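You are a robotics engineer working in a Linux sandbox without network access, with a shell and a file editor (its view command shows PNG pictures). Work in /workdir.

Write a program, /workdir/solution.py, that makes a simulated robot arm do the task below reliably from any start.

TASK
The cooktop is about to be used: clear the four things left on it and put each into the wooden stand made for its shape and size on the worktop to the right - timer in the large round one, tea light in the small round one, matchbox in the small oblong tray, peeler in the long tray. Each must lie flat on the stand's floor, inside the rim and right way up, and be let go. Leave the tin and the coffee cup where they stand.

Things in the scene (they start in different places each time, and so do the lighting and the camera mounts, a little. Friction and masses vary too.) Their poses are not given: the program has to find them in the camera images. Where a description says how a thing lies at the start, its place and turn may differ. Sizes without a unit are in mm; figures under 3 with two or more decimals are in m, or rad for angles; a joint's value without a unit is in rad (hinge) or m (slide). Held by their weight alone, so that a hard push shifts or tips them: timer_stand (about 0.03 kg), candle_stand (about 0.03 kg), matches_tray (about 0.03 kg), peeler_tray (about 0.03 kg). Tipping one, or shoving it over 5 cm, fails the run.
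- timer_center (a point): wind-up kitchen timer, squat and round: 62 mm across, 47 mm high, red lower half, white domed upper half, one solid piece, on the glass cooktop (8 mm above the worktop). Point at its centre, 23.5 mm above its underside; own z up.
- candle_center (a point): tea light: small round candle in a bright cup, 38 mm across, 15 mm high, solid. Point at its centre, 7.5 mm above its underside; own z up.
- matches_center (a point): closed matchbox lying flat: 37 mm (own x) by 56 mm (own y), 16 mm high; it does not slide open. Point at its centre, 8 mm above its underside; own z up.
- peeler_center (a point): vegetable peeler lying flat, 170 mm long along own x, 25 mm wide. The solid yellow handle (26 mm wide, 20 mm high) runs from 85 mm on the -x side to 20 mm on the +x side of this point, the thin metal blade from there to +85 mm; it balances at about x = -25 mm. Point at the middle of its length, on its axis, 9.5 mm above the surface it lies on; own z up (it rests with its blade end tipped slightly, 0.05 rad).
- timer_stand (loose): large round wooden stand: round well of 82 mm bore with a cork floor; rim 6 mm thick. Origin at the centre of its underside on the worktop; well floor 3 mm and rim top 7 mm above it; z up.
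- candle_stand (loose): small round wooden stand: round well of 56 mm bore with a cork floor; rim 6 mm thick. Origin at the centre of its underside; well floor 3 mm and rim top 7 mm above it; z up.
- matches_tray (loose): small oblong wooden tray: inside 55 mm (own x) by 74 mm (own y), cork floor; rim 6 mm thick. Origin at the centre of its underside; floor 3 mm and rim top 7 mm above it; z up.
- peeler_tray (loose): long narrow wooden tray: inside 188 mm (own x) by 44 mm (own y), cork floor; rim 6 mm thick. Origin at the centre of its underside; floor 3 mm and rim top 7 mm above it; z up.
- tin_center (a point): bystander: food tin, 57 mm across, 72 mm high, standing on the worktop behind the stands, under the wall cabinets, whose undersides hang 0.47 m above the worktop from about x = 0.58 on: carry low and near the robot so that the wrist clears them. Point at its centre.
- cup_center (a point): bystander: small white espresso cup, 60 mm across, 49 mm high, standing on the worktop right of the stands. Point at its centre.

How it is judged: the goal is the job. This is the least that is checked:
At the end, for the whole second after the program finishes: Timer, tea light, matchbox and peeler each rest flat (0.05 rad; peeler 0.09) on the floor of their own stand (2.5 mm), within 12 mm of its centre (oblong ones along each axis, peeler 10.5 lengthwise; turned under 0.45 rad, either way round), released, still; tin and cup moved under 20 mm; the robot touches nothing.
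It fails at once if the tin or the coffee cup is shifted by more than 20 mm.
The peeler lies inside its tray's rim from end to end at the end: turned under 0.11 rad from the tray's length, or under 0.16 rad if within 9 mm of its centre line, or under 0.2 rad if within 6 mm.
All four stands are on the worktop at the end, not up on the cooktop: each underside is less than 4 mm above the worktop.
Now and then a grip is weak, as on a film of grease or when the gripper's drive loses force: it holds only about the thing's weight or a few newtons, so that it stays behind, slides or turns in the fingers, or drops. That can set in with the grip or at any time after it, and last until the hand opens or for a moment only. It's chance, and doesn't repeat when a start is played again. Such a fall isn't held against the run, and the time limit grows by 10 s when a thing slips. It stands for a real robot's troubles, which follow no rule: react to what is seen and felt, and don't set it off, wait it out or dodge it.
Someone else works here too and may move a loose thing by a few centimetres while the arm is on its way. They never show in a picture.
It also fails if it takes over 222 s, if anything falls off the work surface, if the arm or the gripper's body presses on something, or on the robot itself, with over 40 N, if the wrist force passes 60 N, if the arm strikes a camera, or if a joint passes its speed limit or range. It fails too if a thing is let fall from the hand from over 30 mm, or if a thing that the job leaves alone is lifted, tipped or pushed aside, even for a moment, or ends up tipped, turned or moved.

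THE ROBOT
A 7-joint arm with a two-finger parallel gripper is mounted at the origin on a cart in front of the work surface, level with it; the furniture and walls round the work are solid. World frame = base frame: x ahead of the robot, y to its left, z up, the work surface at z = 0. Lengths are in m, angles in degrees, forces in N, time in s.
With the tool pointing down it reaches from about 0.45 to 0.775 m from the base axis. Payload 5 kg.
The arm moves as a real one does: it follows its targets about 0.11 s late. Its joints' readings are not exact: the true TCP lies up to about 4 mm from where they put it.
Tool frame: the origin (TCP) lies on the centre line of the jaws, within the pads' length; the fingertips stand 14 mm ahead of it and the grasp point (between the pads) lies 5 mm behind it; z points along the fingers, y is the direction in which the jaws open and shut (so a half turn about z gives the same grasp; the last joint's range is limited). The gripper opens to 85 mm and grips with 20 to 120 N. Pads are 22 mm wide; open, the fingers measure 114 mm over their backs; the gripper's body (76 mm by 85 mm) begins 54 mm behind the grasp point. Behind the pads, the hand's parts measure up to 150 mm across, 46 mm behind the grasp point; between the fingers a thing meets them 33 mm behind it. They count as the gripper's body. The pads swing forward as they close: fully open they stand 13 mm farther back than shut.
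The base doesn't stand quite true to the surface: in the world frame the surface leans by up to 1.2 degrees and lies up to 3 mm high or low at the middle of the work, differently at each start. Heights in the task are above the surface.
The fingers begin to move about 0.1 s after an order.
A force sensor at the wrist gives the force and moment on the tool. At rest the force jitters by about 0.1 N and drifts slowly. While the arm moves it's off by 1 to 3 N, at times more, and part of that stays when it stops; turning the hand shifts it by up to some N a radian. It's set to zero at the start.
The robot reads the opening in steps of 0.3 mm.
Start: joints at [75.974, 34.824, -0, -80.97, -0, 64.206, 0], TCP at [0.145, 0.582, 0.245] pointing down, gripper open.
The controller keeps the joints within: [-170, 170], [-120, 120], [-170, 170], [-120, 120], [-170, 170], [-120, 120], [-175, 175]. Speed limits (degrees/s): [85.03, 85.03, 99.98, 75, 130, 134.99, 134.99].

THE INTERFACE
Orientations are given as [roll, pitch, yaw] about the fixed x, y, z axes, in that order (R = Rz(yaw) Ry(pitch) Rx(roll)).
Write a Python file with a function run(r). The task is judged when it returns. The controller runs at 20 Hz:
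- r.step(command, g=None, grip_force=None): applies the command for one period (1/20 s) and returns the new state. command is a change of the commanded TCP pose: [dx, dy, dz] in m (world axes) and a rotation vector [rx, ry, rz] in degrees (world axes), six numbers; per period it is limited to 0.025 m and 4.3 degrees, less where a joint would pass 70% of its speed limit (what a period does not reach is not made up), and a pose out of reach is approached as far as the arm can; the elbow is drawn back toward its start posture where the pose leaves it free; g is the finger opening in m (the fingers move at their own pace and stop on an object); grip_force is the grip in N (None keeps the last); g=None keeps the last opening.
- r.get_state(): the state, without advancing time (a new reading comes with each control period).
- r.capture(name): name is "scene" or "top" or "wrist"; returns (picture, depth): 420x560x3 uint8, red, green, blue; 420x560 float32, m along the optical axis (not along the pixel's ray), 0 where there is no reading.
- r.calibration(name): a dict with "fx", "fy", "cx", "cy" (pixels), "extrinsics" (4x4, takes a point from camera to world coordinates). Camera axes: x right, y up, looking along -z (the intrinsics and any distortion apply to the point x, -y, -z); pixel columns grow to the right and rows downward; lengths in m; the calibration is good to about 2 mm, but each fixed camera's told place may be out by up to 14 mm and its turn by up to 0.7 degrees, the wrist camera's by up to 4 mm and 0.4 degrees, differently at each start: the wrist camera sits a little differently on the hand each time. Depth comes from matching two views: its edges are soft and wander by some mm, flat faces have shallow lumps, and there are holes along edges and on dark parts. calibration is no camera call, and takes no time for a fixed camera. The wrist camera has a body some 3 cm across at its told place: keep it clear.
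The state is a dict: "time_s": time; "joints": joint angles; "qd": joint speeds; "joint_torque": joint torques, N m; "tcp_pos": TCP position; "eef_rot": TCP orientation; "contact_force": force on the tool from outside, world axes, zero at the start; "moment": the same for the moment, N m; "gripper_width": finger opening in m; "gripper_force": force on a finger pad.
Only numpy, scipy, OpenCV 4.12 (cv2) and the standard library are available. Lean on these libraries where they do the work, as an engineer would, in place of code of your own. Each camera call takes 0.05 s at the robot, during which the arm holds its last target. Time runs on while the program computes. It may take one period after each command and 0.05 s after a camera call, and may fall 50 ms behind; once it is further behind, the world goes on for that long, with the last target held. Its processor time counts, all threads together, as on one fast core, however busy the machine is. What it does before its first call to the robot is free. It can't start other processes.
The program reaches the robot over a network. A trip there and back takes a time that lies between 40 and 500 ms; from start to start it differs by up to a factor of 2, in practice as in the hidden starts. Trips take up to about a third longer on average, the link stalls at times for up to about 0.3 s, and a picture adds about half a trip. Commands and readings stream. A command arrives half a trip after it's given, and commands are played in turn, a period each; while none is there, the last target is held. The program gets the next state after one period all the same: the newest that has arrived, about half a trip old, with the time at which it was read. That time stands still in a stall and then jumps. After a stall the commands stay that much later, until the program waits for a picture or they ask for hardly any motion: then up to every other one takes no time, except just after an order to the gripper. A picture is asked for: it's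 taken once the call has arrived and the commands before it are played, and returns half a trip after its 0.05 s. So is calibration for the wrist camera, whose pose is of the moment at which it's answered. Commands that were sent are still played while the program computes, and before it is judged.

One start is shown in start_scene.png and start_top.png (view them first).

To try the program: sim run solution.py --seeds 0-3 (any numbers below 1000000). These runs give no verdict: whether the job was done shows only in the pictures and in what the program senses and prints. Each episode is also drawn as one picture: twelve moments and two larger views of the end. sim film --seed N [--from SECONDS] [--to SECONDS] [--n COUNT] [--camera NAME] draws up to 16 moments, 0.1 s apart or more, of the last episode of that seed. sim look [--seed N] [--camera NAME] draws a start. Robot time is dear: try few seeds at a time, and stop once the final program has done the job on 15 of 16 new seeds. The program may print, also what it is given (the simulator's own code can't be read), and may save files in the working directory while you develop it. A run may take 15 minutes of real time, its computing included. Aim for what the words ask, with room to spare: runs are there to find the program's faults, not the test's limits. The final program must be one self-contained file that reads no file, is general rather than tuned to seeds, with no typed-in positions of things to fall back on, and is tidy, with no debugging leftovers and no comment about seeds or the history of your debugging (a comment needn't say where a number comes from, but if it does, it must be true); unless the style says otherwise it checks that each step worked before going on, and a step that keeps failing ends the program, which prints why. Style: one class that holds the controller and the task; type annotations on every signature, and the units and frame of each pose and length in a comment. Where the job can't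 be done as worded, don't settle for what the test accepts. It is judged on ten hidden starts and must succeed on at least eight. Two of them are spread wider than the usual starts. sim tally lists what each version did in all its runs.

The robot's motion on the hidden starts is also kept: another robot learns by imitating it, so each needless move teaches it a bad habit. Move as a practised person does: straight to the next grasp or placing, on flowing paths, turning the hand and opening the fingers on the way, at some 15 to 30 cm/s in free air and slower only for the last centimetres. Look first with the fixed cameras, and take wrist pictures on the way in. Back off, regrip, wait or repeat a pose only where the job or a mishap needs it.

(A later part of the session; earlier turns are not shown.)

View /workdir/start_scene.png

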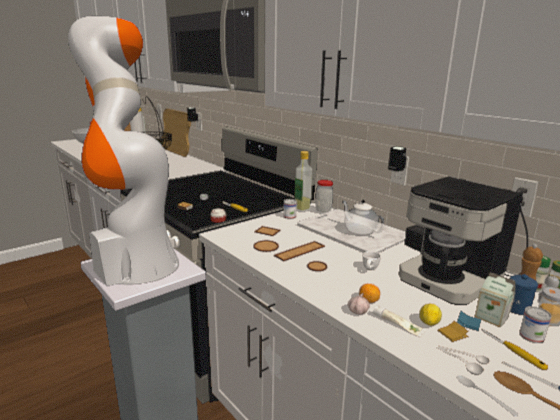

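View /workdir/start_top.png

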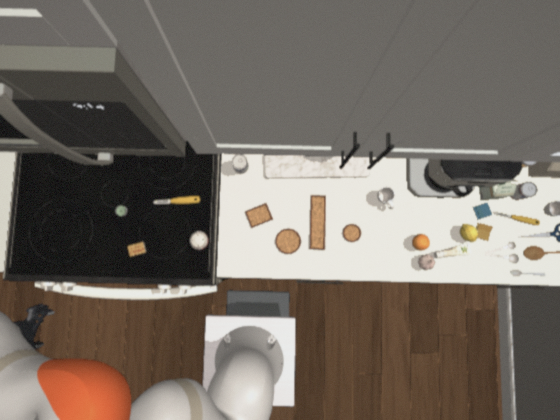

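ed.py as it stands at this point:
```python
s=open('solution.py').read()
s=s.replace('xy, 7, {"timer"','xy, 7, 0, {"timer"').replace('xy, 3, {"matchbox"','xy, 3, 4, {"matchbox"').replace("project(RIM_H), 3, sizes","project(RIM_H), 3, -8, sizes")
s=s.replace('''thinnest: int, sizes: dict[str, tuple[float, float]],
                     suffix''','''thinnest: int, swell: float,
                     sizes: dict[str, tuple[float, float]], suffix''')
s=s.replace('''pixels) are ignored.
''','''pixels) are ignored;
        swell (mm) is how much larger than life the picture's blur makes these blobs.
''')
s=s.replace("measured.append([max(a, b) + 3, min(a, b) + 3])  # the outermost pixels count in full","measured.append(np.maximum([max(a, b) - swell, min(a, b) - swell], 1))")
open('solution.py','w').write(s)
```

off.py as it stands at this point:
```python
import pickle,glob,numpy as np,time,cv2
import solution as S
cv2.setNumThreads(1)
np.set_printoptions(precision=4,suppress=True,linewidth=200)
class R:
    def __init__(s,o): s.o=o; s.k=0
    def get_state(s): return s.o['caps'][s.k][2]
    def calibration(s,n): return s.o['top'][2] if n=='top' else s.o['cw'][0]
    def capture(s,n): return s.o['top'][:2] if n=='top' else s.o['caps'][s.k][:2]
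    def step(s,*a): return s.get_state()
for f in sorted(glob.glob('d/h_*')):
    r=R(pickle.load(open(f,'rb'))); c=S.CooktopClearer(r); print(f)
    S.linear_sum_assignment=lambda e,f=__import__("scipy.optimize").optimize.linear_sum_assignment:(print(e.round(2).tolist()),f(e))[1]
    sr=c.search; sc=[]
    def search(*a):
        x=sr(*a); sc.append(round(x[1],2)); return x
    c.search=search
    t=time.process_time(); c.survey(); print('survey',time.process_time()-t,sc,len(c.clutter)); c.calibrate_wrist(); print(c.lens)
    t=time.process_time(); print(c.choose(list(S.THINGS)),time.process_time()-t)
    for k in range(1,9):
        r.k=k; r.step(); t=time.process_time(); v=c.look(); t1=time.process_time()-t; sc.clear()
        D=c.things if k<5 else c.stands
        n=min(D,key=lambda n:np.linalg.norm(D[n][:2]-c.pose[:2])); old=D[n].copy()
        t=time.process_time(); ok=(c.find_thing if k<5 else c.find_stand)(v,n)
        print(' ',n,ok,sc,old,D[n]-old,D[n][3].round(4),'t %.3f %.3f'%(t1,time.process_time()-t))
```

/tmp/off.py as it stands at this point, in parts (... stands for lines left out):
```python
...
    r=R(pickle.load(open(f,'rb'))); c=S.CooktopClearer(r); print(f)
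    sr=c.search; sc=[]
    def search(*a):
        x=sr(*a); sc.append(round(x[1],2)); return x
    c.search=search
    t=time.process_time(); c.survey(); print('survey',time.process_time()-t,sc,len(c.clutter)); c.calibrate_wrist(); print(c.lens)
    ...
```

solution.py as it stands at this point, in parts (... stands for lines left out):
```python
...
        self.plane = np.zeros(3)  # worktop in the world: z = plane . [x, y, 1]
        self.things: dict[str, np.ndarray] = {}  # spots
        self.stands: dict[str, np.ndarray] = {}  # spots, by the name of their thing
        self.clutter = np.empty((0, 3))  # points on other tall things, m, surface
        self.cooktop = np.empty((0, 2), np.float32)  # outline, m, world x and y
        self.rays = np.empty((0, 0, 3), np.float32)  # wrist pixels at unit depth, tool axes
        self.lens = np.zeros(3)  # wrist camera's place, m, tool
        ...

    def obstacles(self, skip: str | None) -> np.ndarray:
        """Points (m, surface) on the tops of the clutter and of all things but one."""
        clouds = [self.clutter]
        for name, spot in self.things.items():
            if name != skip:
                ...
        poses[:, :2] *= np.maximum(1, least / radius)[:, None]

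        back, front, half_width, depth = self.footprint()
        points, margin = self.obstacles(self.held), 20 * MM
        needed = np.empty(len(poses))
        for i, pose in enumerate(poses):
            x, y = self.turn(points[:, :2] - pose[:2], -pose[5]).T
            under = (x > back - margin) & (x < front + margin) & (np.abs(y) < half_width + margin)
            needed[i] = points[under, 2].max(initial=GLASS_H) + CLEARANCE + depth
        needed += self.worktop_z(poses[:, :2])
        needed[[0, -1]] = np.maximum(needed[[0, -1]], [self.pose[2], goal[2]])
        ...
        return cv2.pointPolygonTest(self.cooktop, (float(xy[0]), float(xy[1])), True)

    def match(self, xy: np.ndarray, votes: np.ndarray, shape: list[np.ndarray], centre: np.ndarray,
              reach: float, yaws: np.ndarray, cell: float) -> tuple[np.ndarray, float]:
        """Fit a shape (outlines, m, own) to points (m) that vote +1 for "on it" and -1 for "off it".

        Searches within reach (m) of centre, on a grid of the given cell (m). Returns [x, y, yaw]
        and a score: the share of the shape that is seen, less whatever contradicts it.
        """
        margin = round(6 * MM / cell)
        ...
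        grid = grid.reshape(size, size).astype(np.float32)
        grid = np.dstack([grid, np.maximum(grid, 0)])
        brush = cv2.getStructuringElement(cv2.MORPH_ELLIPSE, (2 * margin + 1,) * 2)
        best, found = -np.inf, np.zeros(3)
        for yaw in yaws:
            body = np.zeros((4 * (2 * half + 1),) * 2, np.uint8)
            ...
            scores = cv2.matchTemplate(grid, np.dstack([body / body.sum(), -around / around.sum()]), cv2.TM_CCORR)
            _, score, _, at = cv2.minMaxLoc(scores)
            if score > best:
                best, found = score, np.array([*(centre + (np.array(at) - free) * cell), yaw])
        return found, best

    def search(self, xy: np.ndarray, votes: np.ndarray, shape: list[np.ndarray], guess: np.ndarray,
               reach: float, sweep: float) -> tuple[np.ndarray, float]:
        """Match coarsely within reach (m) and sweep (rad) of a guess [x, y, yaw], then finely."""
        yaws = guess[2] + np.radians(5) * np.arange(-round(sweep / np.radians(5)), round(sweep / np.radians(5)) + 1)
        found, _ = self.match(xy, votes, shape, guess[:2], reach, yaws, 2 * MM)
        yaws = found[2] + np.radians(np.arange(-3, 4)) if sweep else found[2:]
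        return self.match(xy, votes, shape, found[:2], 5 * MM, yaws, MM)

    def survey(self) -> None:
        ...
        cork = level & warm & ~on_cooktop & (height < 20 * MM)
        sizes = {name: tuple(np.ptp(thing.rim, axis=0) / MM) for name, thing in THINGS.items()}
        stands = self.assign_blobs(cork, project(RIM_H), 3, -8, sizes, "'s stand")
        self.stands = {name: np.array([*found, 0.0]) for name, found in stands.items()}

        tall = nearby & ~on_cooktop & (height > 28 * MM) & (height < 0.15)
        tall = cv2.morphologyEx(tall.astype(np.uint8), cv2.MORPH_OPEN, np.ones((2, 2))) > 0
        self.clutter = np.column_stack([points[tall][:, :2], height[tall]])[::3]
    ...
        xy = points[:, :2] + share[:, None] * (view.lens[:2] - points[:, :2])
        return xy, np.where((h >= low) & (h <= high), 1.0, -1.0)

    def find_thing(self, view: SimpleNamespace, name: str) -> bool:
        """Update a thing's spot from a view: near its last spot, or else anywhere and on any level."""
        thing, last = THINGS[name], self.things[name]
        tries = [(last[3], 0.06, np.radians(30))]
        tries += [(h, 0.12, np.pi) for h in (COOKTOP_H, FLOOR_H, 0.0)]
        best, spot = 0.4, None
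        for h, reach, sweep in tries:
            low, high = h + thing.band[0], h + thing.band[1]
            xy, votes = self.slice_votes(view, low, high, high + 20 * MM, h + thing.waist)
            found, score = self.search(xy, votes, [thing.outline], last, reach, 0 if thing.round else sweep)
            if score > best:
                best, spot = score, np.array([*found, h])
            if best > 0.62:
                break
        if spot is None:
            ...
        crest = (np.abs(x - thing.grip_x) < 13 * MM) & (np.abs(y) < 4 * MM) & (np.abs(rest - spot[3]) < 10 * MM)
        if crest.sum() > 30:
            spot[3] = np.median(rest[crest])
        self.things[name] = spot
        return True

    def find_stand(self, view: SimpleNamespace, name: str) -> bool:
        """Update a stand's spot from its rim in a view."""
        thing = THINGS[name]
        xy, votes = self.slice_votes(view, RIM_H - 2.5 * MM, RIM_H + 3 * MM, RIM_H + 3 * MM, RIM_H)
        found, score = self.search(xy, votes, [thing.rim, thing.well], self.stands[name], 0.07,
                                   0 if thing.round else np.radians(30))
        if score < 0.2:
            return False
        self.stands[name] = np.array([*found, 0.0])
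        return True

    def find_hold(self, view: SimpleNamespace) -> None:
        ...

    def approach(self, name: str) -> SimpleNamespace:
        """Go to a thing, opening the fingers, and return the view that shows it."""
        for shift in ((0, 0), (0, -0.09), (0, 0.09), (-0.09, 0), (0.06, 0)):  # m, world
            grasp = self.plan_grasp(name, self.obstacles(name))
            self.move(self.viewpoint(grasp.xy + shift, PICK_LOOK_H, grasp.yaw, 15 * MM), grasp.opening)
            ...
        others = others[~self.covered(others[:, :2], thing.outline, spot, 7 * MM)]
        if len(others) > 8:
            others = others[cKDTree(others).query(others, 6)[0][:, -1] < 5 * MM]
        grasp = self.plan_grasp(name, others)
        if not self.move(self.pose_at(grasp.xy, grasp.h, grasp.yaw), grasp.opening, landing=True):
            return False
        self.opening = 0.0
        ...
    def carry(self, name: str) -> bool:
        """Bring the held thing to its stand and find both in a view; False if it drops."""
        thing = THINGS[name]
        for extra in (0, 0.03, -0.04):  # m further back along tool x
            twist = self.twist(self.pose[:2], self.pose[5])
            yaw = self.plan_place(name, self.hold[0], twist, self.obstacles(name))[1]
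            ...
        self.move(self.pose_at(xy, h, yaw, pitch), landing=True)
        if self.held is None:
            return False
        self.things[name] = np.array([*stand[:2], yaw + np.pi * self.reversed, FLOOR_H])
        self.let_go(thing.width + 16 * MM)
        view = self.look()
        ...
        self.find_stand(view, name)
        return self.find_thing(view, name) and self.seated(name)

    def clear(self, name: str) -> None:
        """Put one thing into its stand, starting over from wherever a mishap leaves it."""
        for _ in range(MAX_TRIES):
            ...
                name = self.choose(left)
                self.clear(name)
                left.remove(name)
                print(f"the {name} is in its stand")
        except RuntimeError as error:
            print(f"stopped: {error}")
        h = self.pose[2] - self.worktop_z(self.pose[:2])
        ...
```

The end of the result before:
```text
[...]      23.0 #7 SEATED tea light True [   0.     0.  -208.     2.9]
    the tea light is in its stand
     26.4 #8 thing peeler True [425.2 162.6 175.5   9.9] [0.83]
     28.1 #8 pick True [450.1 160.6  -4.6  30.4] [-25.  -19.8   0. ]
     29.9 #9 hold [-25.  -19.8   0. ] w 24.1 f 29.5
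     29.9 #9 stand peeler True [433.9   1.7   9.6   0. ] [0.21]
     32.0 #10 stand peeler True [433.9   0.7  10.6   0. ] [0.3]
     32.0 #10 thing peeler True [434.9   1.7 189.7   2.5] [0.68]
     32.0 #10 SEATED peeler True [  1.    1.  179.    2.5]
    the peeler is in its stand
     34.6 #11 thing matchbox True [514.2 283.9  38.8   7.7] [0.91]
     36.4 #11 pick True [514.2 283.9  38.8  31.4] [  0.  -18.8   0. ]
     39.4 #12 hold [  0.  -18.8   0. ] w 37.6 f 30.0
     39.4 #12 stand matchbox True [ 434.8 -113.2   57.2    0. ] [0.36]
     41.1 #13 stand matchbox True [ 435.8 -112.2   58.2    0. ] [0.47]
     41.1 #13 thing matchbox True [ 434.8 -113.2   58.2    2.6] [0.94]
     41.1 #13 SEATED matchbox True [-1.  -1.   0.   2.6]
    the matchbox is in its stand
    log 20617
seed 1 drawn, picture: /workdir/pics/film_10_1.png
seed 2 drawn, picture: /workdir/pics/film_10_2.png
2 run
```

```bash
cd /workdir; cat > show.py <<'E'
import pickle,sys,numpy as np,cv2
o=pickle.load(open(f'd/r_{sys.argv[1]}.pkl','rb'))
idx=[int(a) for a in sys.argv[2:]] or range(2,len(o['caps']))
t=[]
for i in idx:
    n,im,d,s=o['caps'][i]; a=(255*(im[...,::-1]/255.)**.7).astype('u1'); cv2.putText(a,f'#{i} {s["time_s"]:.1f}',(5,25),0,.9,(0,0,255),2); t.append(cv2.resize(a,(448,336)) if len(idx)>6 else a)
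while len(t)%4: t.append(t[0]*0)
cv2.imwrite('d/s.png',np.vstack([np.hstack(t[i:i+4]) for i in range(0,len(t),4)]))
E
cat > plot.py <<'E'
import pickle,sys,numpy as np,cv2
o=pickle.load(open(f'd/r_{sys.argv[1]}.pkl','rb')); S=[s[2] for s in o['st']]
t=np.array([s['time_s'] for s in S]); P=np.array([s['tcp_pos'] for s in S]); a=np.full((1100,1800,3),255,np.uint8)
def pl(x,y,c): cv2.polylines(a,[np.c_[x,y].astype(np.int32)],False,c,1,cv2.LINE_AA)
pl(100+(.62-P[:,1])*1500,300-P[:,2]*1500,(0,0,0)); pl(100+(.62-P[:,1])*1500,740-(P[:,0]-.3)*1300,(200,0,0))
X=t/t[-1]*1790; v=np.r_[0,0,np.linalg.norm(P[4:]-P[:-4],axis=1)/np.maximum(t[4:]-t[:-4],.01),0,0]
pl(X,900-v*400,(0,0,0)); pl(X,900-np.array([s['gripper_width'] for s in S])*1000,(0,160,0)); pl(X,1050-np.array([s['contact_force'][2] for s in S])*8,(0,0,255)); pl(X,1050-np.array([s['gripper_force'] for s in S])*3,(200,0,0)); pl(X,1050-np.array([s['joints'][6] for s in S])*.5,(0,160,160))
for k in range(0,int(t[-1]),2): cv2.putText(a,str(k),(int(k/t[-1]*1790),920),0,.4,(0,0,0))
cv2.imwrite('d/p.png',a)
E
python3 show.py 20617; python3 plot.py 20617
```

View /workdir/d/s.png

View /workdir/d/p.png

View /workdir/pics/film_10_1.png

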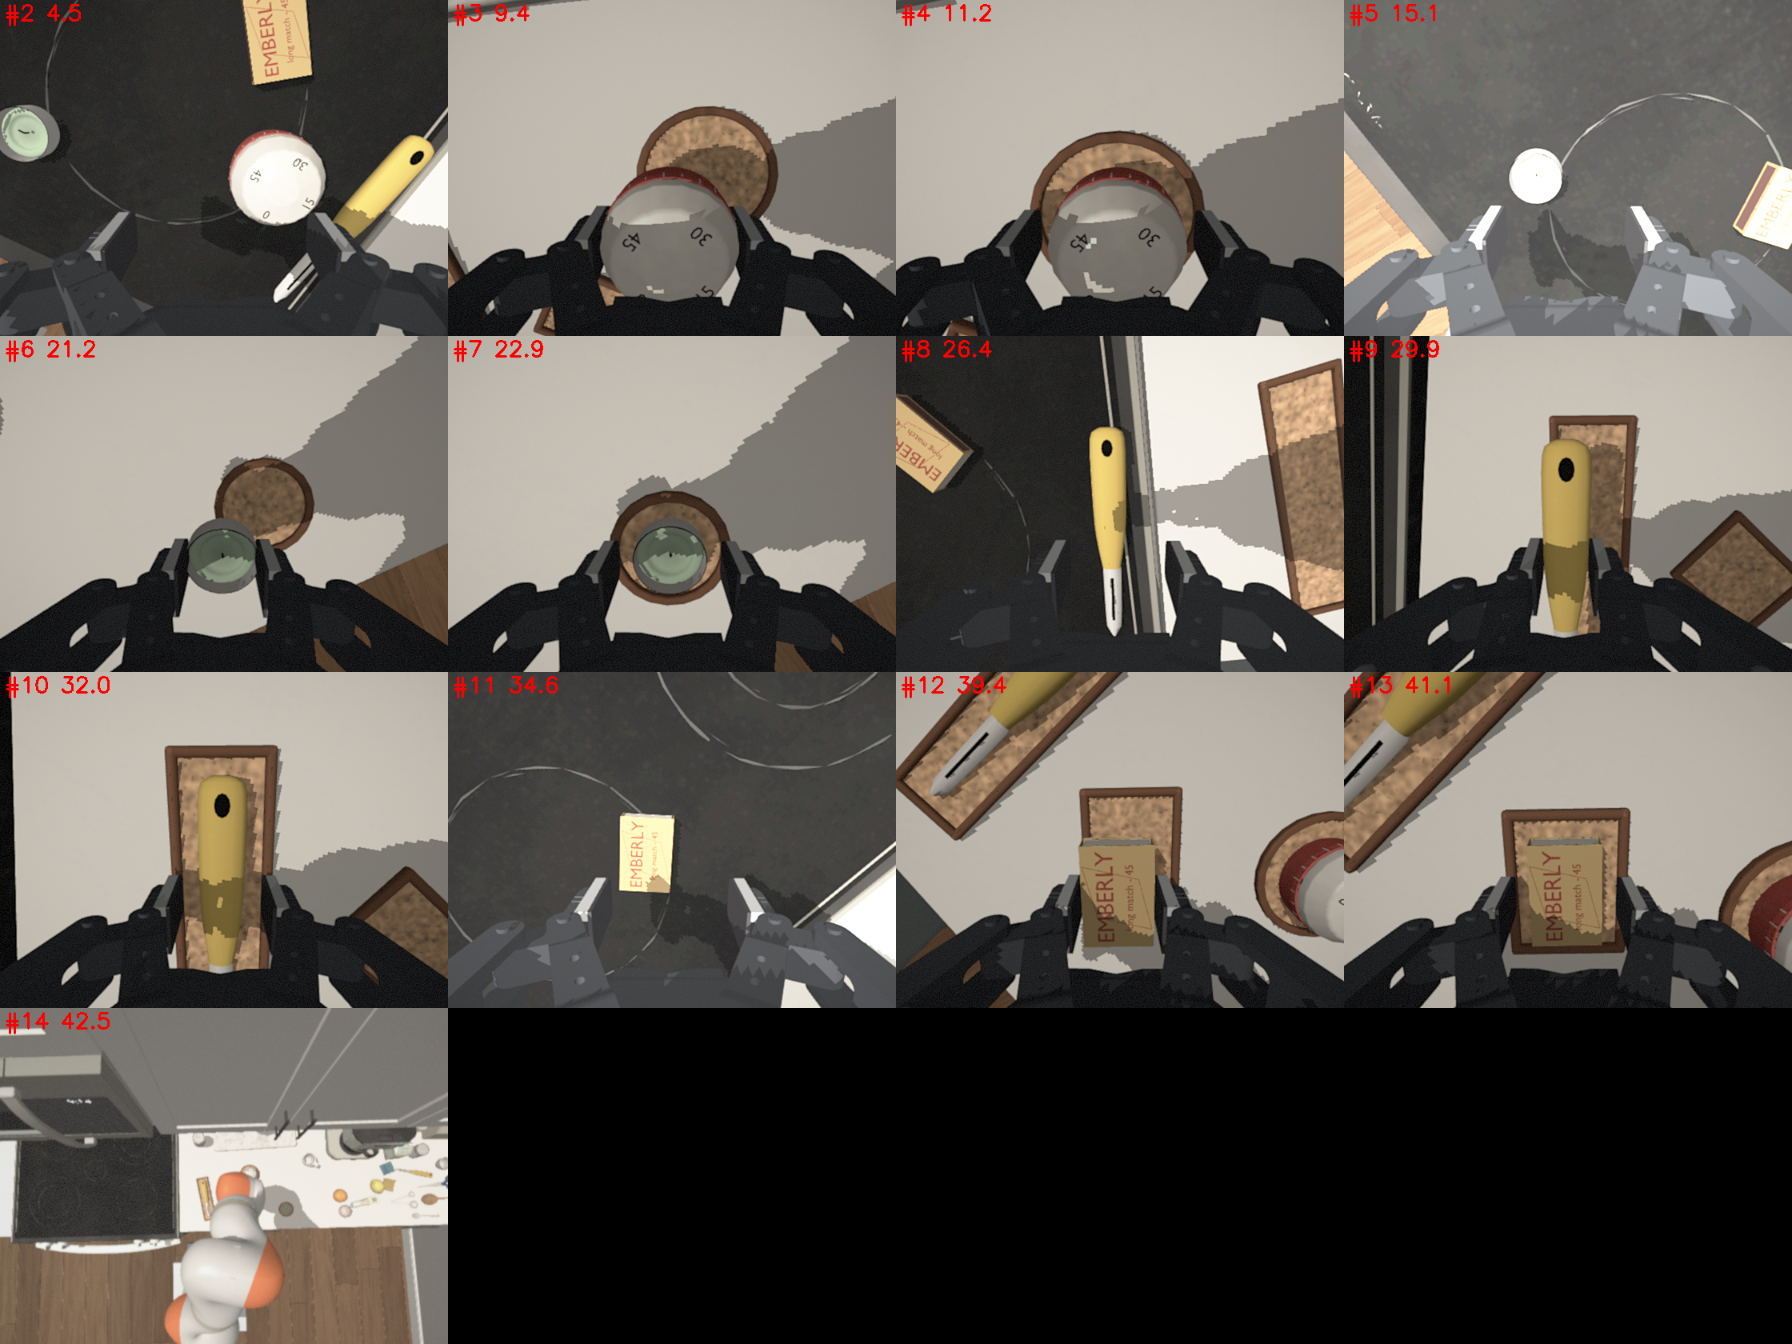

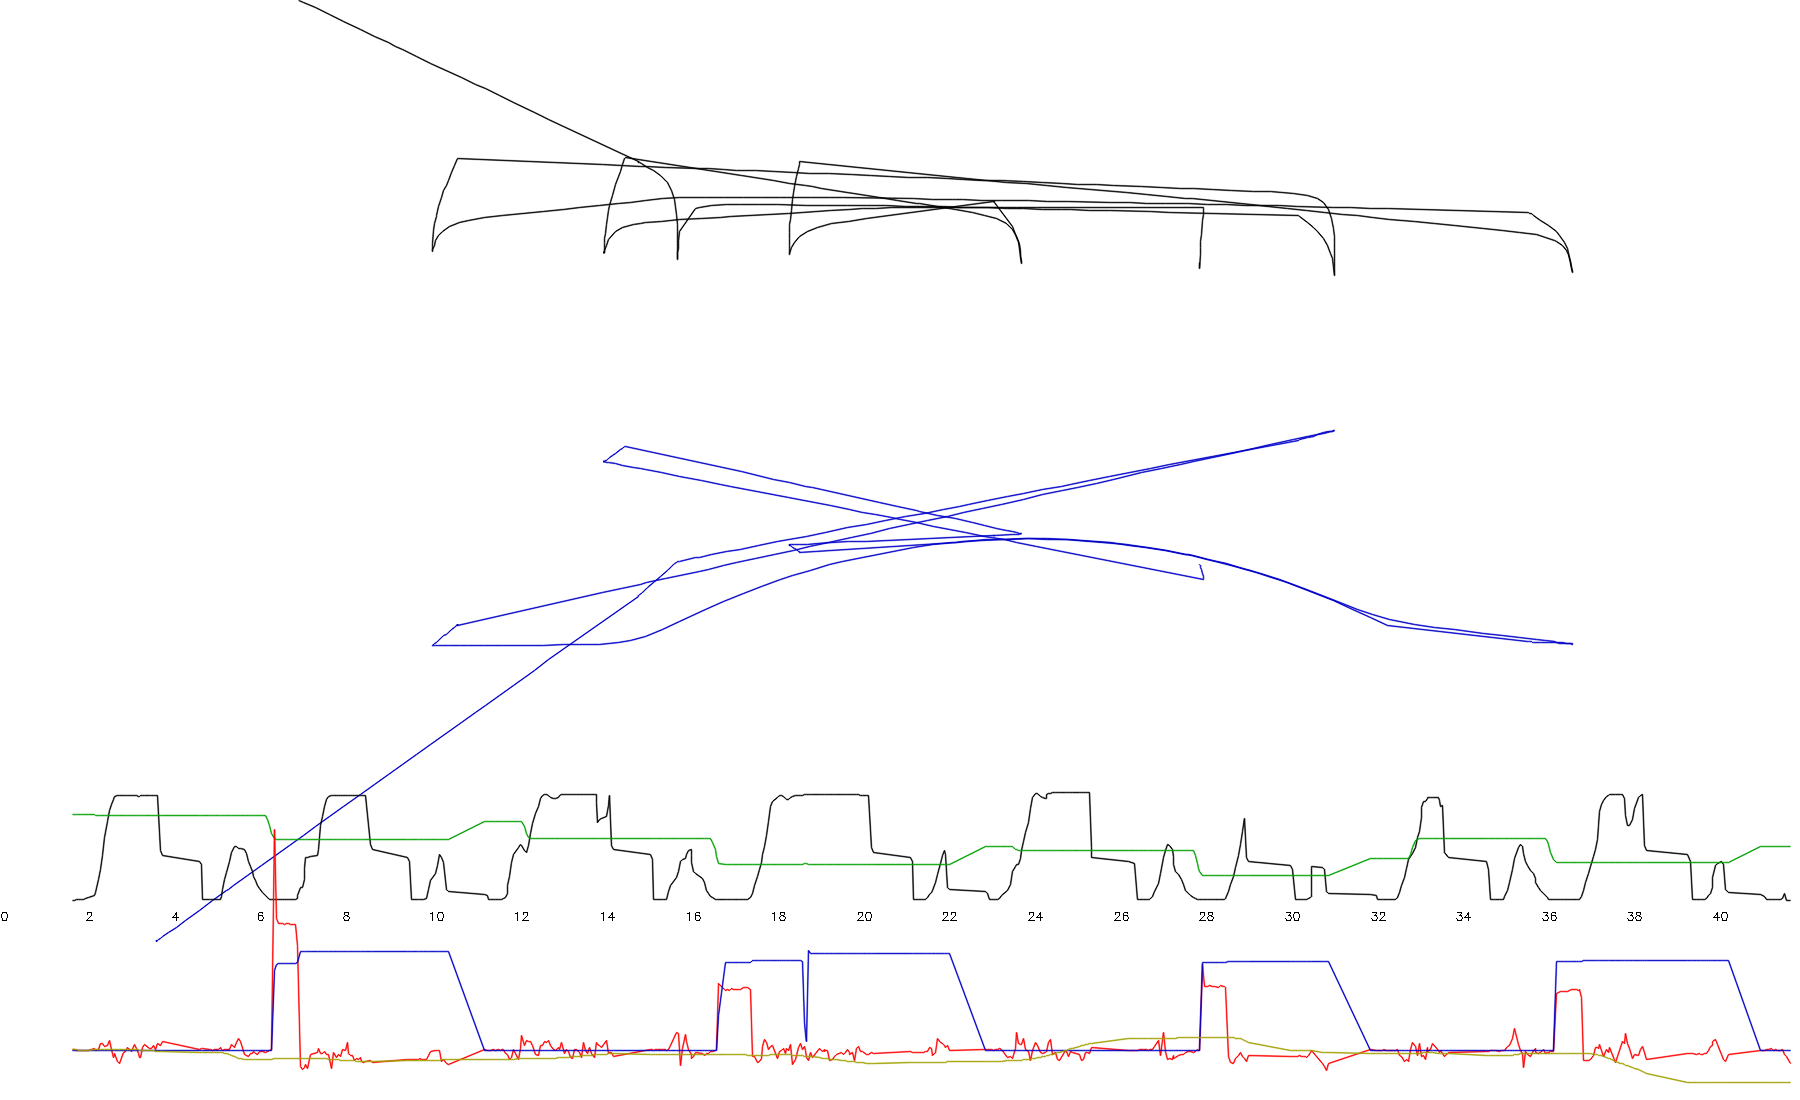

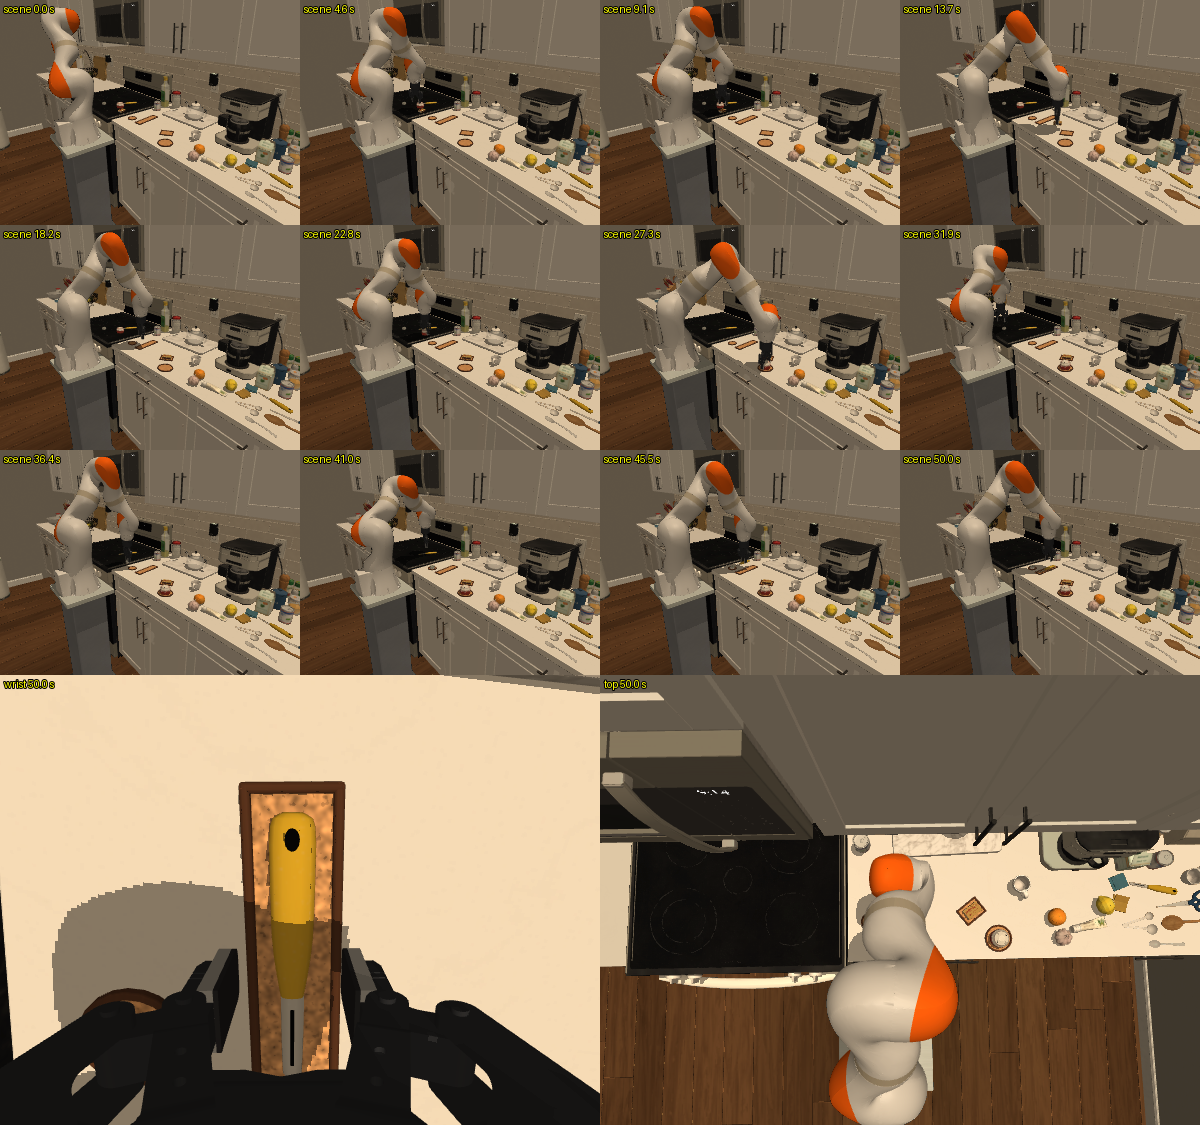

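```bash
cd /workdir; cat > ed.py <<'E'
s=open('solution.py').read()
def R(a,b,n=1):
    global s
    assert s.count(a)>=1,a
    assert n==0 or s.count(a)==n,(a,s.count(a))
    s=s.replace(a,b)
R('''        self.clutter = np.empty((0, 3))  # points on other tall things, m, surface
''','''        self.rough: list[np.ndarray] = []  # the spots that only the top camera has seen
        self.top_errors = [np.zeros(2)]  # wrist less top camera's x and y, m, world
        self.done: set[str] = set()
        self.clutter = np.empty((0, 3))  # points on other tall things, m, surface
        self.beside = np.empty((0, 3))  # points seen around the thing being picked, m, surface
''')
R("clouds = [self.clutter]","clouds = [self.clutter, self.beside]")
R('''        points, margin = self.obstacles(self.held), 20 * MM
''','''        points = self.obstacles(self.held)
        margin = np.where(points[:, 2] > 35 * MM, 30 * MM, 15 * MM)
''')
R("max(initial=GLASS_H) + CLEARANCE","max(initial=GLASS_H + 4 * MM) + CLEARANCE")
# sharpness
R("cell: float) -> tuple[np.ndarray, float]:","cell: float) -> tuple[np.ndarray, float, float]:")
R('''Returns [x, y, yaw]
        and a score: the share of the shape that is seen, less whatever contradicts it.''','''Returns [x, y, yaw];
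        a score: the share of the shape that is seen, less whatever contradicts it; and a lead: how
        far the score falls 5 mm away, which is small if the view leaves the shape free to slide.''')
R("best, found = -np.inf, np.zeros(3)","best, found, lead = -np.inf, np.zeros(3), 0.0")
R('''* cell), yaw])
        return found, best''','''* cell), yaw])
                lead = score - cv2.circle(scores, at, round(5 * MM / cell), -1, cv2.FILLED).max()
        return found, best, lead''')
R("sweep: float) -> tuple[np.ndarray, float]:","sweep: float) -> tuple[np.ndarray, float, float]:")
R("found, _ = self.match(xy, votes, shape, guess[:2], reach, yaws, 2 * MM)","found = self.match(xy, votes, shape, guess[:2], reach, yaws, 2 * MM)[0]")
R("found[:2], 5 * MM, yaws, MM)","found[:2], 8 * MM, yaws, MM)")
R('''        self.stands = {name: np.array([*found, 0.0]) for name, found in stands.items()}
''','''        self.stands = {name: np.array([*found, 0.0]) for name, found in stands.items()}
        self.rough = [*self.things.values(), *self.stands.values()]
''')
R('''    def find_thing(''','''    def record(self, spots: dict[str, np.ndarray], name: str, spot: np.ndarray) -> None:
        """Store a spot seen from the wrist, and correct the top camera's other findings by it."""
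        last, spots[name] = spots[name], spot
        if any(last is rough for rough in self.rough):
            self.rough = [rough for rough in self.rough if rough is not last]
            applied = np.median(self.top_errors, axis=0)
            self.top_errors.append(spot[:2] - last[:2] + applied)
            change = np.median(self.top_errors, axis=0) - applied
            for places in (*self.rough, self.clutter, self.cooktop):
                places[..., :2] += change

    def find_thing(''')
R("best, spot = 0.4, None\n        for h, reach, sweep in tries:","best, spot = 0.45, None\n        for h, reach, sweep in tries:")
R('''            found, score = self.search(xy, votes, [thing.outline], last, reach, 0 if thing.round else sweep)
''','''            for other in self.done - {name}:
                votes[self.covered(xy, THINGS[other].outline, self.things[other], 2 * MM)] = 0
            found, score, _ = self.search(xy, votes, [thing.outline], last, reach, 0 if thing.round else sweep)
''')
R("if best > 0.62:","if best > 0.6 and reach < 0.1:")
R('''        self.things[name] = spot
        return True''','''        self.record(self.things, name, spot)
        return True''')
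R('''from its rim in a view."""''','''from its rim in a view; True if enough is seen to fix it."""''')
R('''        found, score = self.search(xy, votes, [thing.rim, thing.well], self.stands[name], 0.07,
                                   0 if thing.round else np.radians(30))
        if score < 0.2:
            return False
        self.stands[name] = np.array([*found, 0.0])
        return True''','''        found, score, lead = self.search(xy, votes, [thing.rim, thing.well], self.stands[name], 0.07,
                                         0 if thing.round else np.radians(30))
        if score < 0.13:
            return False
        self.record(self.stands, name, np.array([*found, 0.0]))
        return lead > 0.03''')
R('''        grasp = self.plan_grasp(name, others)
''','''        self.beside = others
        grasp = self.plan_grasp(name, others)
''')
R('''        for shift in ((0, 0), (0, -0.09)''','''        self.beside = np.empty((0, 3))
        for shift in ((0, 0), (0, -0.09)''')
R("for extra in (0, 0.03, -0.04):  # m further back along tool x","for extra in (0, -0.015, 0.035, -0.04):  # m further back along tool x")
a=s.index("    def clear("); b=s.index("        except RuntimeError")
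s=s[:a]+'''    def review(self, view: SimpleNamespace) -> None:
        """After a mishap, put back on the list any thing in a view that was knocked off its seat."""
        for name in sorted(self.done):
            near = np.linalg.norm(self.things[name][:2] - self.pose[:2]) < 0.12
            if near and self.find_thing(view, name) and self.find_stand(view, name) and not self.seated(name):
                print(f"the {name} has been knocked off its seat")
                self.done.remove(name)

    def clear(self, name: str) -> None:
        """Put one thing into its stand, starting over from wherever a mishap leaves it."""
        while self.tries[name] < MAX_TRIES:
            self.tries[name] += 1
            view = self.approach(name)
            if self.tries[name] > 1:
                self.review(view)
                near_stand = np.linalg.norm(self.things[name][:2] - self.stands[name][:2]) < 0.05
                if near_stand and self.find_stand(view, name) and self.seated(name):
                    return
            if self.pick(name, view) and self.carry(name) and self.place(name):
                return
            print(f"the {name} is not in its stand yet")
        raise RuntimeError(f"the {name} is still not in its stand after {MAX_TRIES} tries")

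    def run(self) -> None:
        """Do the whole job, or print why it cannot go on."""
        try:
            self.survey()
            self.calibrate_wrist()
            while left := [name for name in THINGS if name not in self.done]:
                name = self.choose(left)
                self.clear(name)
                self.done.add(name)
                print(f"the {name} is in its stand")
'''+s[b:]
R("        self.done: set[str] = set()\n","        self.done: set[str] = set()\n        self.tries = dict.fromkeys(THINGS, 0)\n")
R('''        self.things[name] = np.array([*stand[:2], yaw''','''        self.beside = np.empty((0, 3))
        self.things[name] = np.array([*stand[:2], yaw''')
R("        self.beside = np.empty((0, 3))\n        for shift in ((0, 0)","        self.beside = np.empty((0, 3))\n        for shift in ((0, 0)")
open('solution.py','w').write(s)
m=open('mk.py').read().replace("sc.append(round(x[1],2))","sc.append((round(x[1],2),round(float(x[2]),2)))"); open('mk.py','w').write(m)
E
python3 ed.py; python3 off.py | grep -c True; python3 mk.py; sim run dev.py --seeds 5-10 > log1; grep -v "is in its stand" log1
```

```text
32
seed 5: ran (45.38 s, 1.06 s of it while the program computed)
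  peaks (forces smoothed over 0.04 s; joint_speed as a share of its limit): {'wrist_N': 12.47, 'joint_speed': 0.53}
  printed:
      3.7 #2 thing timer True [497.6 479.4   1.2   8.5] [(0.81, 0.08)]
      5.2 #2 pick True [497.6 479.4  42.7  32.3] [  0.  -14.2   0. ]
      9.2 #3 hold [  0.  -14.2   0. ] w 60.8 f 32.7
      9.2 #3 stand timer True [ 473.1 -327.7   87.4    0. ] [(0.43, 0.56)]
     10.9 #4 stand timer True [ 474.1 -327.7   87.4    0. ] [(0.32, 0.46)]
     10.9 #4 thing timer True [ 473.1 -327.7  -37.6    3.2] [(0.63, 0.09)]
     10.9 #4 SEATED timer True [  -1.     0.  -124.9    3.2]
     14.2 #5 thing tea light True [600.3 186.1  43.8   8.1] [(0.94, 0.4)]
     15.6 #5 pick True [600.3 186.1  15.7  30.9] [  0.  -18.6   0. ]
     19.1 #6 hold [  0.  -18.6   0. ] w 35.9 f 30.0
     19.1 #6 stand tea light True [ 402.  -418.2   88.6    0. ] [(0.5, 0.55)]
     20.7 #7 stand tea light True [ 403.  -419.2   88.6    0. ] [(0.51, 0.63)]
     20.7 #7 thing tea light True [ 402.  -418.2  -49.2    2.9] [(0.96, 0.38)]
     20.7 #7 SEATED tea light True [  -1.     1.  -137.8    2.9]
     24.7 #8 thing peeler True [345.8 279.  245.6   7.7] [(0.83, 0.04)]
     26.2 #8 pick True [356.1 301.7  65.6  33.1] [-25.  -19.8   0. ]
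    the peeler slipped out of the fingers
    the peeler is not in its stand yet
     28.8 #9 thing peeler True [345.6 277.6 245.6   7.8] [(0.73, 0.04)]
     30.3 #9 pick True [355.9 300.3  65.6  33.4] [-25.  -19.8   0. ]
    the peeler has moved in the fingers
     33.2 #10 hold [-25.  -26.3  -0.6] w 23.5 f 32.5
     33.2 #10 stand peeler True [ 463.  -121.8  177.1    0. ] [(0.25, 0.19)]
     34.9 #11 stand peeler True [ 463.  -122.8  178.1    0. ] [(0.31, 0.2)]
     34.9 #11 thing peeler True [ 462.  -121.8  177.1    2.5] [(0.66, 0.03)]
     34.9 #11 SEATED peeler True [-1.   1.  -1.   2.5]
     37.5 #12 thing matchbox True [386.9 203.1  83.3   7.7] [(0.92, 0.25)]
     39.1 #12 pick True [386.9 203.1  83.3  30.6] [  0.  -18.8   0. ]
     41.0 #13 hold [  0.  -18.8   0. ] w 37.6 f 30.2
     41.0 #13 stand matchbox True [431.3   9.   50.7   0. ] [(0.38, 0.43)]
     42.6 #14 stand matchbox True [432.3   9.   51.7   0. ] [(0.46, 0.48)]
     42.6 #14 thing matchbox True [430.3   8.   51.7   2.3] [(0.94, 0.27)]
     42.6 #14 SEATED matchbox True [-2.  -1.   0.   2.3]
    log 49382
seed 6: ran (44.65 s, 0.88 s of it while the program computed)
  peaks (forces smoothed over 0.04 s; joint_speed as a share of its limit): {'wrist_N': 9.69, 'joint_speed': 0.54}
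  printed:
      4.5 #2 thing timer True [509.7 274.7  91.5   8.9] [(0.82, 0.07)]
      6.2 #2 pick True [509.7 274.7  26.8  26.9] [  0.  -14.2   0. ]
      8.7 #3 hold [  0.  -14.2   0. ] w 60.6 f 32.8
      8.7 #3 stand timer True [522.1 -81.2   1.5   0. ] [(0.42, 0.45)]
     10.4 #4 stand timer True [523.1 -81.2   1.5   0. ] [(0.35, 0.52)]
     10.4 #4 thing timer True [522.1 -81.2 -12.1   3.7] [(0.67, 0.08)]
     10.4 #4 SEATED timer True [ -1.    0.  -13.6   3.7]
     12.8 #5 thing tea light True [522.9 185.9   2.5   8.3] [(0.95, 0.42)]
     14.4 #5 pick True [522.9 185.9  17.8  30.1] [  0.  -18.6   0. ]
     18.1 #6 hold [  0.  -18.6   0. ] w 35.3 f 29.9
     18.1 #6 stand tea light True [ 487.6 -465.3  135.7    0. ] [(0.48, 0.6)]
     19.9 #7 stand tea light True [ 487.6 -465.3  135.7    0. ] [(0.55, 0.67)]
     19.9 #7 thing tea light True [ 487.6 -465.3  -46.8    3.1] [(0.94, 0.39)]
     19.9 #7 SEATED tea light True [   0.     0.  -182.5    3.1]
     24.5 #8 thing matchbox True [433.  419.8 139.7   7.8] [(0.96, 0.3)]
     26.2 #8 pick True [433.  419.8 -40.4  32.2] [  0.  -18.8   0. ]
     30.0 #9 hold [  0.  -18.8   0. ] w 37.6 f 30.2
     30.0 #9 stand matchbox True [ 402.9 -238.6   84.9    0. ] [(0.45, 0.37)]
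     31.7 #10 stand matchbox True [ 402.9 -238.6   84.9    0. ] [(0.54, 0.57)]
     31.7 #10 thing matchbox True [ 402.9 -239.6   84.9    2.6] [(0.95, 0.27)]
     31.7 #10 SEATED matchbox True [ 0.  -1.   0.   2.6]
     35.0 #11 thing peeler True [351.1 240.1 328.7   7.9] [(0.87, 0.06)]
     36.7 #11 pick True [338.3 247.9 -31.4  33.3] [ 15.  -19.8   0. ]
     38.9 #12 hold [ 15.  -19.8   0. ] w 24.1 f 29.5
     38.9 #12 stand peeler True [419.8  38.7  11.3   0. ] [(0.21, 0.11)]
     40.8 #13 stand peeler False [431.8  41.7  11.3   0. ] [(0.34, 0.0)]
     40.8 #13 thing peeler True [419.8  38.7  11.3   2.5] [(0.7, 0.02)]
     40.8 #13 SEATED peeler False [-12.   -3.   -0.    2.5]
    the peeler is not in its stand yet
     42.3 #14 thing peeler True [418.8  38.7  11.3   2.6] [(0.79, 0.03)]
     42.3 #14 stand peeler True [420.8  39.7  11.3   0. ] [(0.62, 0.25)]
     42.3 #14 SEATED peeler True [-2.  -1.  -0.   2.6]
    log 84357
seed 7: stopped at 23.87 s: the arm or the gripper's body pressed on something with over 40 N (arm wrist2 on microwave_c12) (23.87 s, 0.35 s of it while the program computed)
  peaks (forces smoothed over 0.04 s; joint_speed as a share of its limit): {'wrist_N': 13.33, 'joint_speed': 0.55}
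  printed:
      5.2 #2 thing tea light True [508.1 177.2  44.7   8. ] [(0.95, 0.41)]
      7.0 #2 pick True [508.1 177.2  17.6  31.5] [  0.  -18.6   0. ]
     10.1 #3 hold [  0.  -18.6   0. ] w 35.6 f 30.0
     10.1 #3 stand tea light True [ 410.6 -195.9   89.3    0. ] [(0.48, 0.61)]
     11.9 #4 stand tea light True [ 411.6 -194.9   89.3    0. ] [(0.54, 0.59)]
     11.9 #4 thing tea light True [ 410.6 -195.9  -29.2    2.9] [(0.94, 0.35)]
     11.9 #4 SEATED tea light True [  -1.    -1.  -118.5    2.9]
     14.8 #5 thing matchbox True [361.4 223.5 154.8   7.8] [(0.93, 0.29)]
     16.5 #5 pick True [361.4 223.5 -25.2  30.6] [  0.  -18.8   0. ]
     18.8 #6 hold [  0.  -18.8   0. ] w 37.6 f 30.2
     18.8 #6 stand matchbox True [424.5  36.6  91.6   0. ] [(0.46, 0.35)]
     20.5 #7 stand matchbox True [424.5  35.6  91.6   0. ] [(0.55, 0.6)]
     20.5 #7 thing matchbox True [424.5  35.6  92.6   2.5] [(0.95, 0.27)]
     20.5 #7 SEATED matchbox True [0.  0.  1.  2.5]
seed 8: ran (56.19 s, 0.85 s of it while the program computed)
  peaks (forces smoothed over 0.04 s; joint_speed as a share of its limit): {'wrist_N': 15.41, 'joint_speed': 0.56}; upsets: ['timer was moved 16 mm at 3.5 s']
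  printed:
      5.3 #2 thing tea light True [510.1 196.6  43.7   8.3] [(0.95, 0.39)]
      7.0 #2 pick True [510.1 196.6  19.5  26.5] [  0.  -18.6   0. ]
    the tea light slipped out of the fingers
    the tea light is not in its stand yet
      9.9 #3 thing tea light True [509.7 192.3  43.7   8.2] [(0.94, 0.36)]
     11.6 #3 pick True [509.7 192.3  18.8  26.4] [  0.  -18.6   0. ]
    the tea light slipped out of the fingers
    the tea light is not in its stand yet
     14.6 #4 thing tea light True [509.5 189.5  43.7   8.1] [(0.95, 0.44)]
     16.3 #4 pick True [509.5 189.5  18.3  26.6] [  0.  -18.6   0. ]
     18.2 #5 hold [  0.  -18.6   0. ] w 35.3 f 29.8
     18.2 #5 stand tea light True [556.7  42.5  88.3   0. ] [(0.5, 0.5)]
     20.0 #6 stand tea light True [557.7  42.5  88.3   0. ] [(0.54, 0.63)]
     20.0 #6 thing tea light True [557.7  41.5   0.6   2.9] [(0.95, 0.33)]
     20.0 #6 SEATED tea light True [  0.   -1.  -87.7   2.9]
     23.1 #7 thing timer True [331.9 410.2   0.5   8.8] [(0.83, 0.09)]
     24.9 #7 pick True [331.9 410.2  48.9  23.3] [  0.  -14.2   0. ]
     27.9 #8 hold [  0.  -14.2   0. ] w 60.6 f 32.7
     27.9 #8 stand timer True [444.2  -6.8  88.3   0. ] [(0.43, 0.46)]
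     29.8 #9 stand timer True [444.2  -4.8  88.3   0. ] [(0.37, 0.48)]
     29.8 #9 thing timer True [444.2  -6.8  -5.2   3.6] [(0.66, 0.08)]
     29.8 #9 SEATED timer True [  0.   -2.  -93.4   3.6]
     32.6 #10 thing matchbox True [444.2 322.9 140.8   7.8] [(0.93, 0.31)]
     34.2 #10 pick True [444.2 322.9 -39.2  26.5] [  0.  -18.8   0. ]
     37.8 #11 hold [  0.  -18.8   0. ] w 37.6 f 30.2
     37.8 #11 stand matchbox True [ 476.7 -264.5   86.3    0. ] [(0.41, 0.41)]
     39.6 #12 stand matchbox True [ 476.7 -264.5   86.3    0. ] [(0.54, 0.61)]
     39.6 #12 thing matchbox True [ 476.7 -265.5   87.3    2.6] [(0.94, 0.29)]
     39.6 #12 SEATED matchbox True [ 0.  -1.   1.   2.6]
     43.0 #13 thing peeler True [374.4 249.5 109.2   7.6] [(0.83, 0.07)]
     44.7 #13 pick True [382.6 225.9 -70.8  27.7] [-25.  -19.8   0. ]
     51.4 #14 hold [-25.  -19.8   0. ] w 24.1 f 29.6
     51.4 #14 stand peeler True [ 474.9 -465.5  175.1    0. ] [(0.23, 0.16)]
     53.2 #15 stand peeler True [ 474.9 -465.5  175.1    0. ] [(0.32, 0.19)]
     53.2 #15 thing peeler True [ 473.9 -465.5   -4.9    2.7] [(0.66, 0.03)]
     53.2 #15 SEATED peeler True [  -1.     0.  -180.     2.7]
    log 27111
seed 9: ran (42.0 s, 0.74 s of it while the program computed)
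  peaks (forces smoothed over 0.04 s; joint_speed as a share of its limit): {'wrist_N': 14.3, 'joint_speed': 0.48}; upsets: ['timer was moved 22 mm at 2.9 s']
  printed:
      3.8 #2 thing timer True [390.3 216.2 136.1   8.8] [(0.76, 0.06)]
      5.4 #2 pick True [390.3 216.2  27.2  22.2] [  0.  -14.2   0. ]
      9.0 #3 hold [  0.  -14.2   0. ] w 60.6 f 32.8
      9.0 #3 stand timer True [ 480.7 -433.   134.2    0. ] [(0.44, 0.59)]
     10.5 #4 stand timer True [ 480.7 -433.   134.2    0. ] [(0.33, 0.48)]
     10.5 #4 thing timer True [ 480.7 -433.   -45.3    3.4] [(0.67, 0.09)]
     10.5 #4 SEATED timer True [   0.     0.  -179.5    3.4]
     14.2 #5 thing tea light True [543.6 215.3  45.8   8.2] [(0.94, 0.41)]
     15.7 #5 pick True [543.6 215.3  19.8  24.3] [  0.  -18.6   0. ]
     18.1 #6 hold [  0.  -18.6   0. ] w 35.9 f 30.0
     18.1 #6 stand tea light True [ 534.1 -166.4   90.3    0. ] [(0.52, 0.62)]
     19.7 #7 stand tea light True [ 534.1 -166.4   90.3    0. ] [(0.54, 0.64)]
     19.7 #7 thing tea light True [ 534.1 -166.4  -20.8    2.9] [(0.96, 0.39)]
     19.7 #7 SEATED tea light True [   0.     0.  -111.1    2.9]
     23.0 #8 thing peeler True [453.8 390.  210.    7.8] [(0.84, 0.06)]
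     24.6 #8 pick True [475.4 402.5  30.   24.9] [-25.  -19.8   0. ]
     27.4 #9 hold [-25.  -19.8   0. ] w 24.1 f 29.7
     27.4 #9 stand peeler True [443.  -56.7   8.    0. ] [(0.24, 0.18)]
     29.1 #10 stand peeler True [443.  -56.7   8.    0. ] [(0.31, 0.17)]
     29.1 #10 thing peeler True [442.  -56.7 188.    2.6] [(0.67, 0.04)]
     29.1 #10 SEATED peeler True [ -1.    0.  180.    2.6]
     32.1 #11 thing matchbox True [407.6 440.7  44.6   7.8] [(0.93, 0.29)]
     33.6 #11 pick True [407.6 440.7  44.6  24.4] [  0.  -18.8   0. ]
     37.8 #12 hold [  0.  -18.8   0. ] w 37.6 f 30.1
     37.8 #12 stand matchbox True [ 401.9 -318.8   57.4    0. ] [(0.41, 0.41)]
     39.4 #13 stand matchbox True [ 401.9 -318.8   56.4    0. ] [(0.48, 0.57)]
     39.4 #13 thing matchbox True [ 401.9 -317.8 -122.6    2.5] [(0.93, 0.26)]
     39.4 #13 SEATED matchbox True [   0.     1.  -179.     2.5]
    log 56546
seed 10: ran (43.59 s, 0.87 s of it while the program computed)
  peaks (forces smoothed over 0.04 s; joint_speed as a share of its limit): {'wrist_N': 9.34, 'joint_speed': 0.54}
  printed:
      4.5 #2 thing timer True [585.5 214.1 179.4   8.8] [(0.82, 0.07)]
      6.3 #2 pick True [585.5 214.1  18.7  26. ] [  0.  -14.2   0. ]
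      8.4 #3 hold [  0.  -14.2   0. ] w 60.8 f 32.7
      8.4 #3 stand timer True [505.    7.2 178.4   0. ] [(0.44, 0.5)]
     10.1 #4 stand timer True [505.    7.2 178.4   0. ] [(0.36, 0.48)]
     10.1 #4 thing timer True [505.    7.2  -2.4   3.7] [(0.65, 0.09)]
     10.1 #4 SEATED timer True [   0.     0.  -180.8    3.7]
     13.2 #5 thing tea light True [466.5 466.   44.3   8.1] [(0.94, 0.37)]
     14.9 #5 pick True [466.5 466.   43.   33.3] [  0.  -18.6   0. ]
     19.3 #6 hold [  0.  -18.6   0. ] w 35.9 f 30.0
     19.3 #6 stand tea light True [ 366.4 -410.2   42.6    0. ] [(0.53, 0.63)]
     20.9 #7 stand tea light True [ 366.4 -410.2   42.6    0. ] [(0.51, 0.64)]
     20.9 #7 thing tea light True [ 365.4 -409.2  -51.9    2.9] [(0.93, 0.38)]
     20.9 #7 SEATED tea light True [ -1.    1.  -94.5   2.9]
     24.5 #8 thing matchbox True [443.2 203.4  67.8   7.8] [(0.92, 0.26)]
     26.1 #8 pick True [443.2 203.4  67.8  30.6] [  0.  -18.8   0. ]
     28.8 #9 hold [  0.  -18.8   0. ] w 37.6 f 30.2
     28.8 #9 stand matchbox True [ 444.9 -145.9  104.1    0. ] [(0.38, 0.35)]
     30.5 #10 stand matchbox True [ 445.9 -144.9  105.1    0. ] [(0.51, 0.54)]
     30.5 #10 thing matchbox True [ 444.9 -146.9  103.1    2.6] [(0.94, 0.23)]
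     30.5 #10 SEATED matchbox True [-1.  -2.  -2.   2.6]
     33.7 #11 thing peeler True [416.  348.  337.1   7.8] [(0.85, 0.05)]
     35.4 #11 pick True [393.  357.8 157.1  33.6] [-25.  -19.8   0. ]
    the peeler has moved in the fingers
     39.2 #12 hold [-25.  -22.9   0. ] w 23.8 f 35.1
     39.2 #12 stand peeler True [ 473.2 -303.7    2.7    0. ] [(0.26, 0.18)]
     40.9 #13 stand peeler True [ 473.2 -302.7    2.7    0. ] [(0.32, 0.17)]
     40.9 #13 thing peeler True [ 472.2 -303.7  182.7    2.6] [(0.67, 0.02)]
     40.9 #13 SEATED peeler True [ -1.   -1.  180.    2.6]
    log 64867
seed 5 drawn, picture: /workdir/pics/film_16_5.png
seed 6 drawn, picture: /workdir/pics/film_16_6.png
seed 7 drawn, picture: /workdir/pics/film_16_7.png
seed 8 drawn, picture: /workdir/pics/film_16_8.png
seed 9 drawn, picture: /workdir/pics/film_16_9.png
seed 10 drawn, picture: /workdir/pics/film_16_10.png
6 run
```

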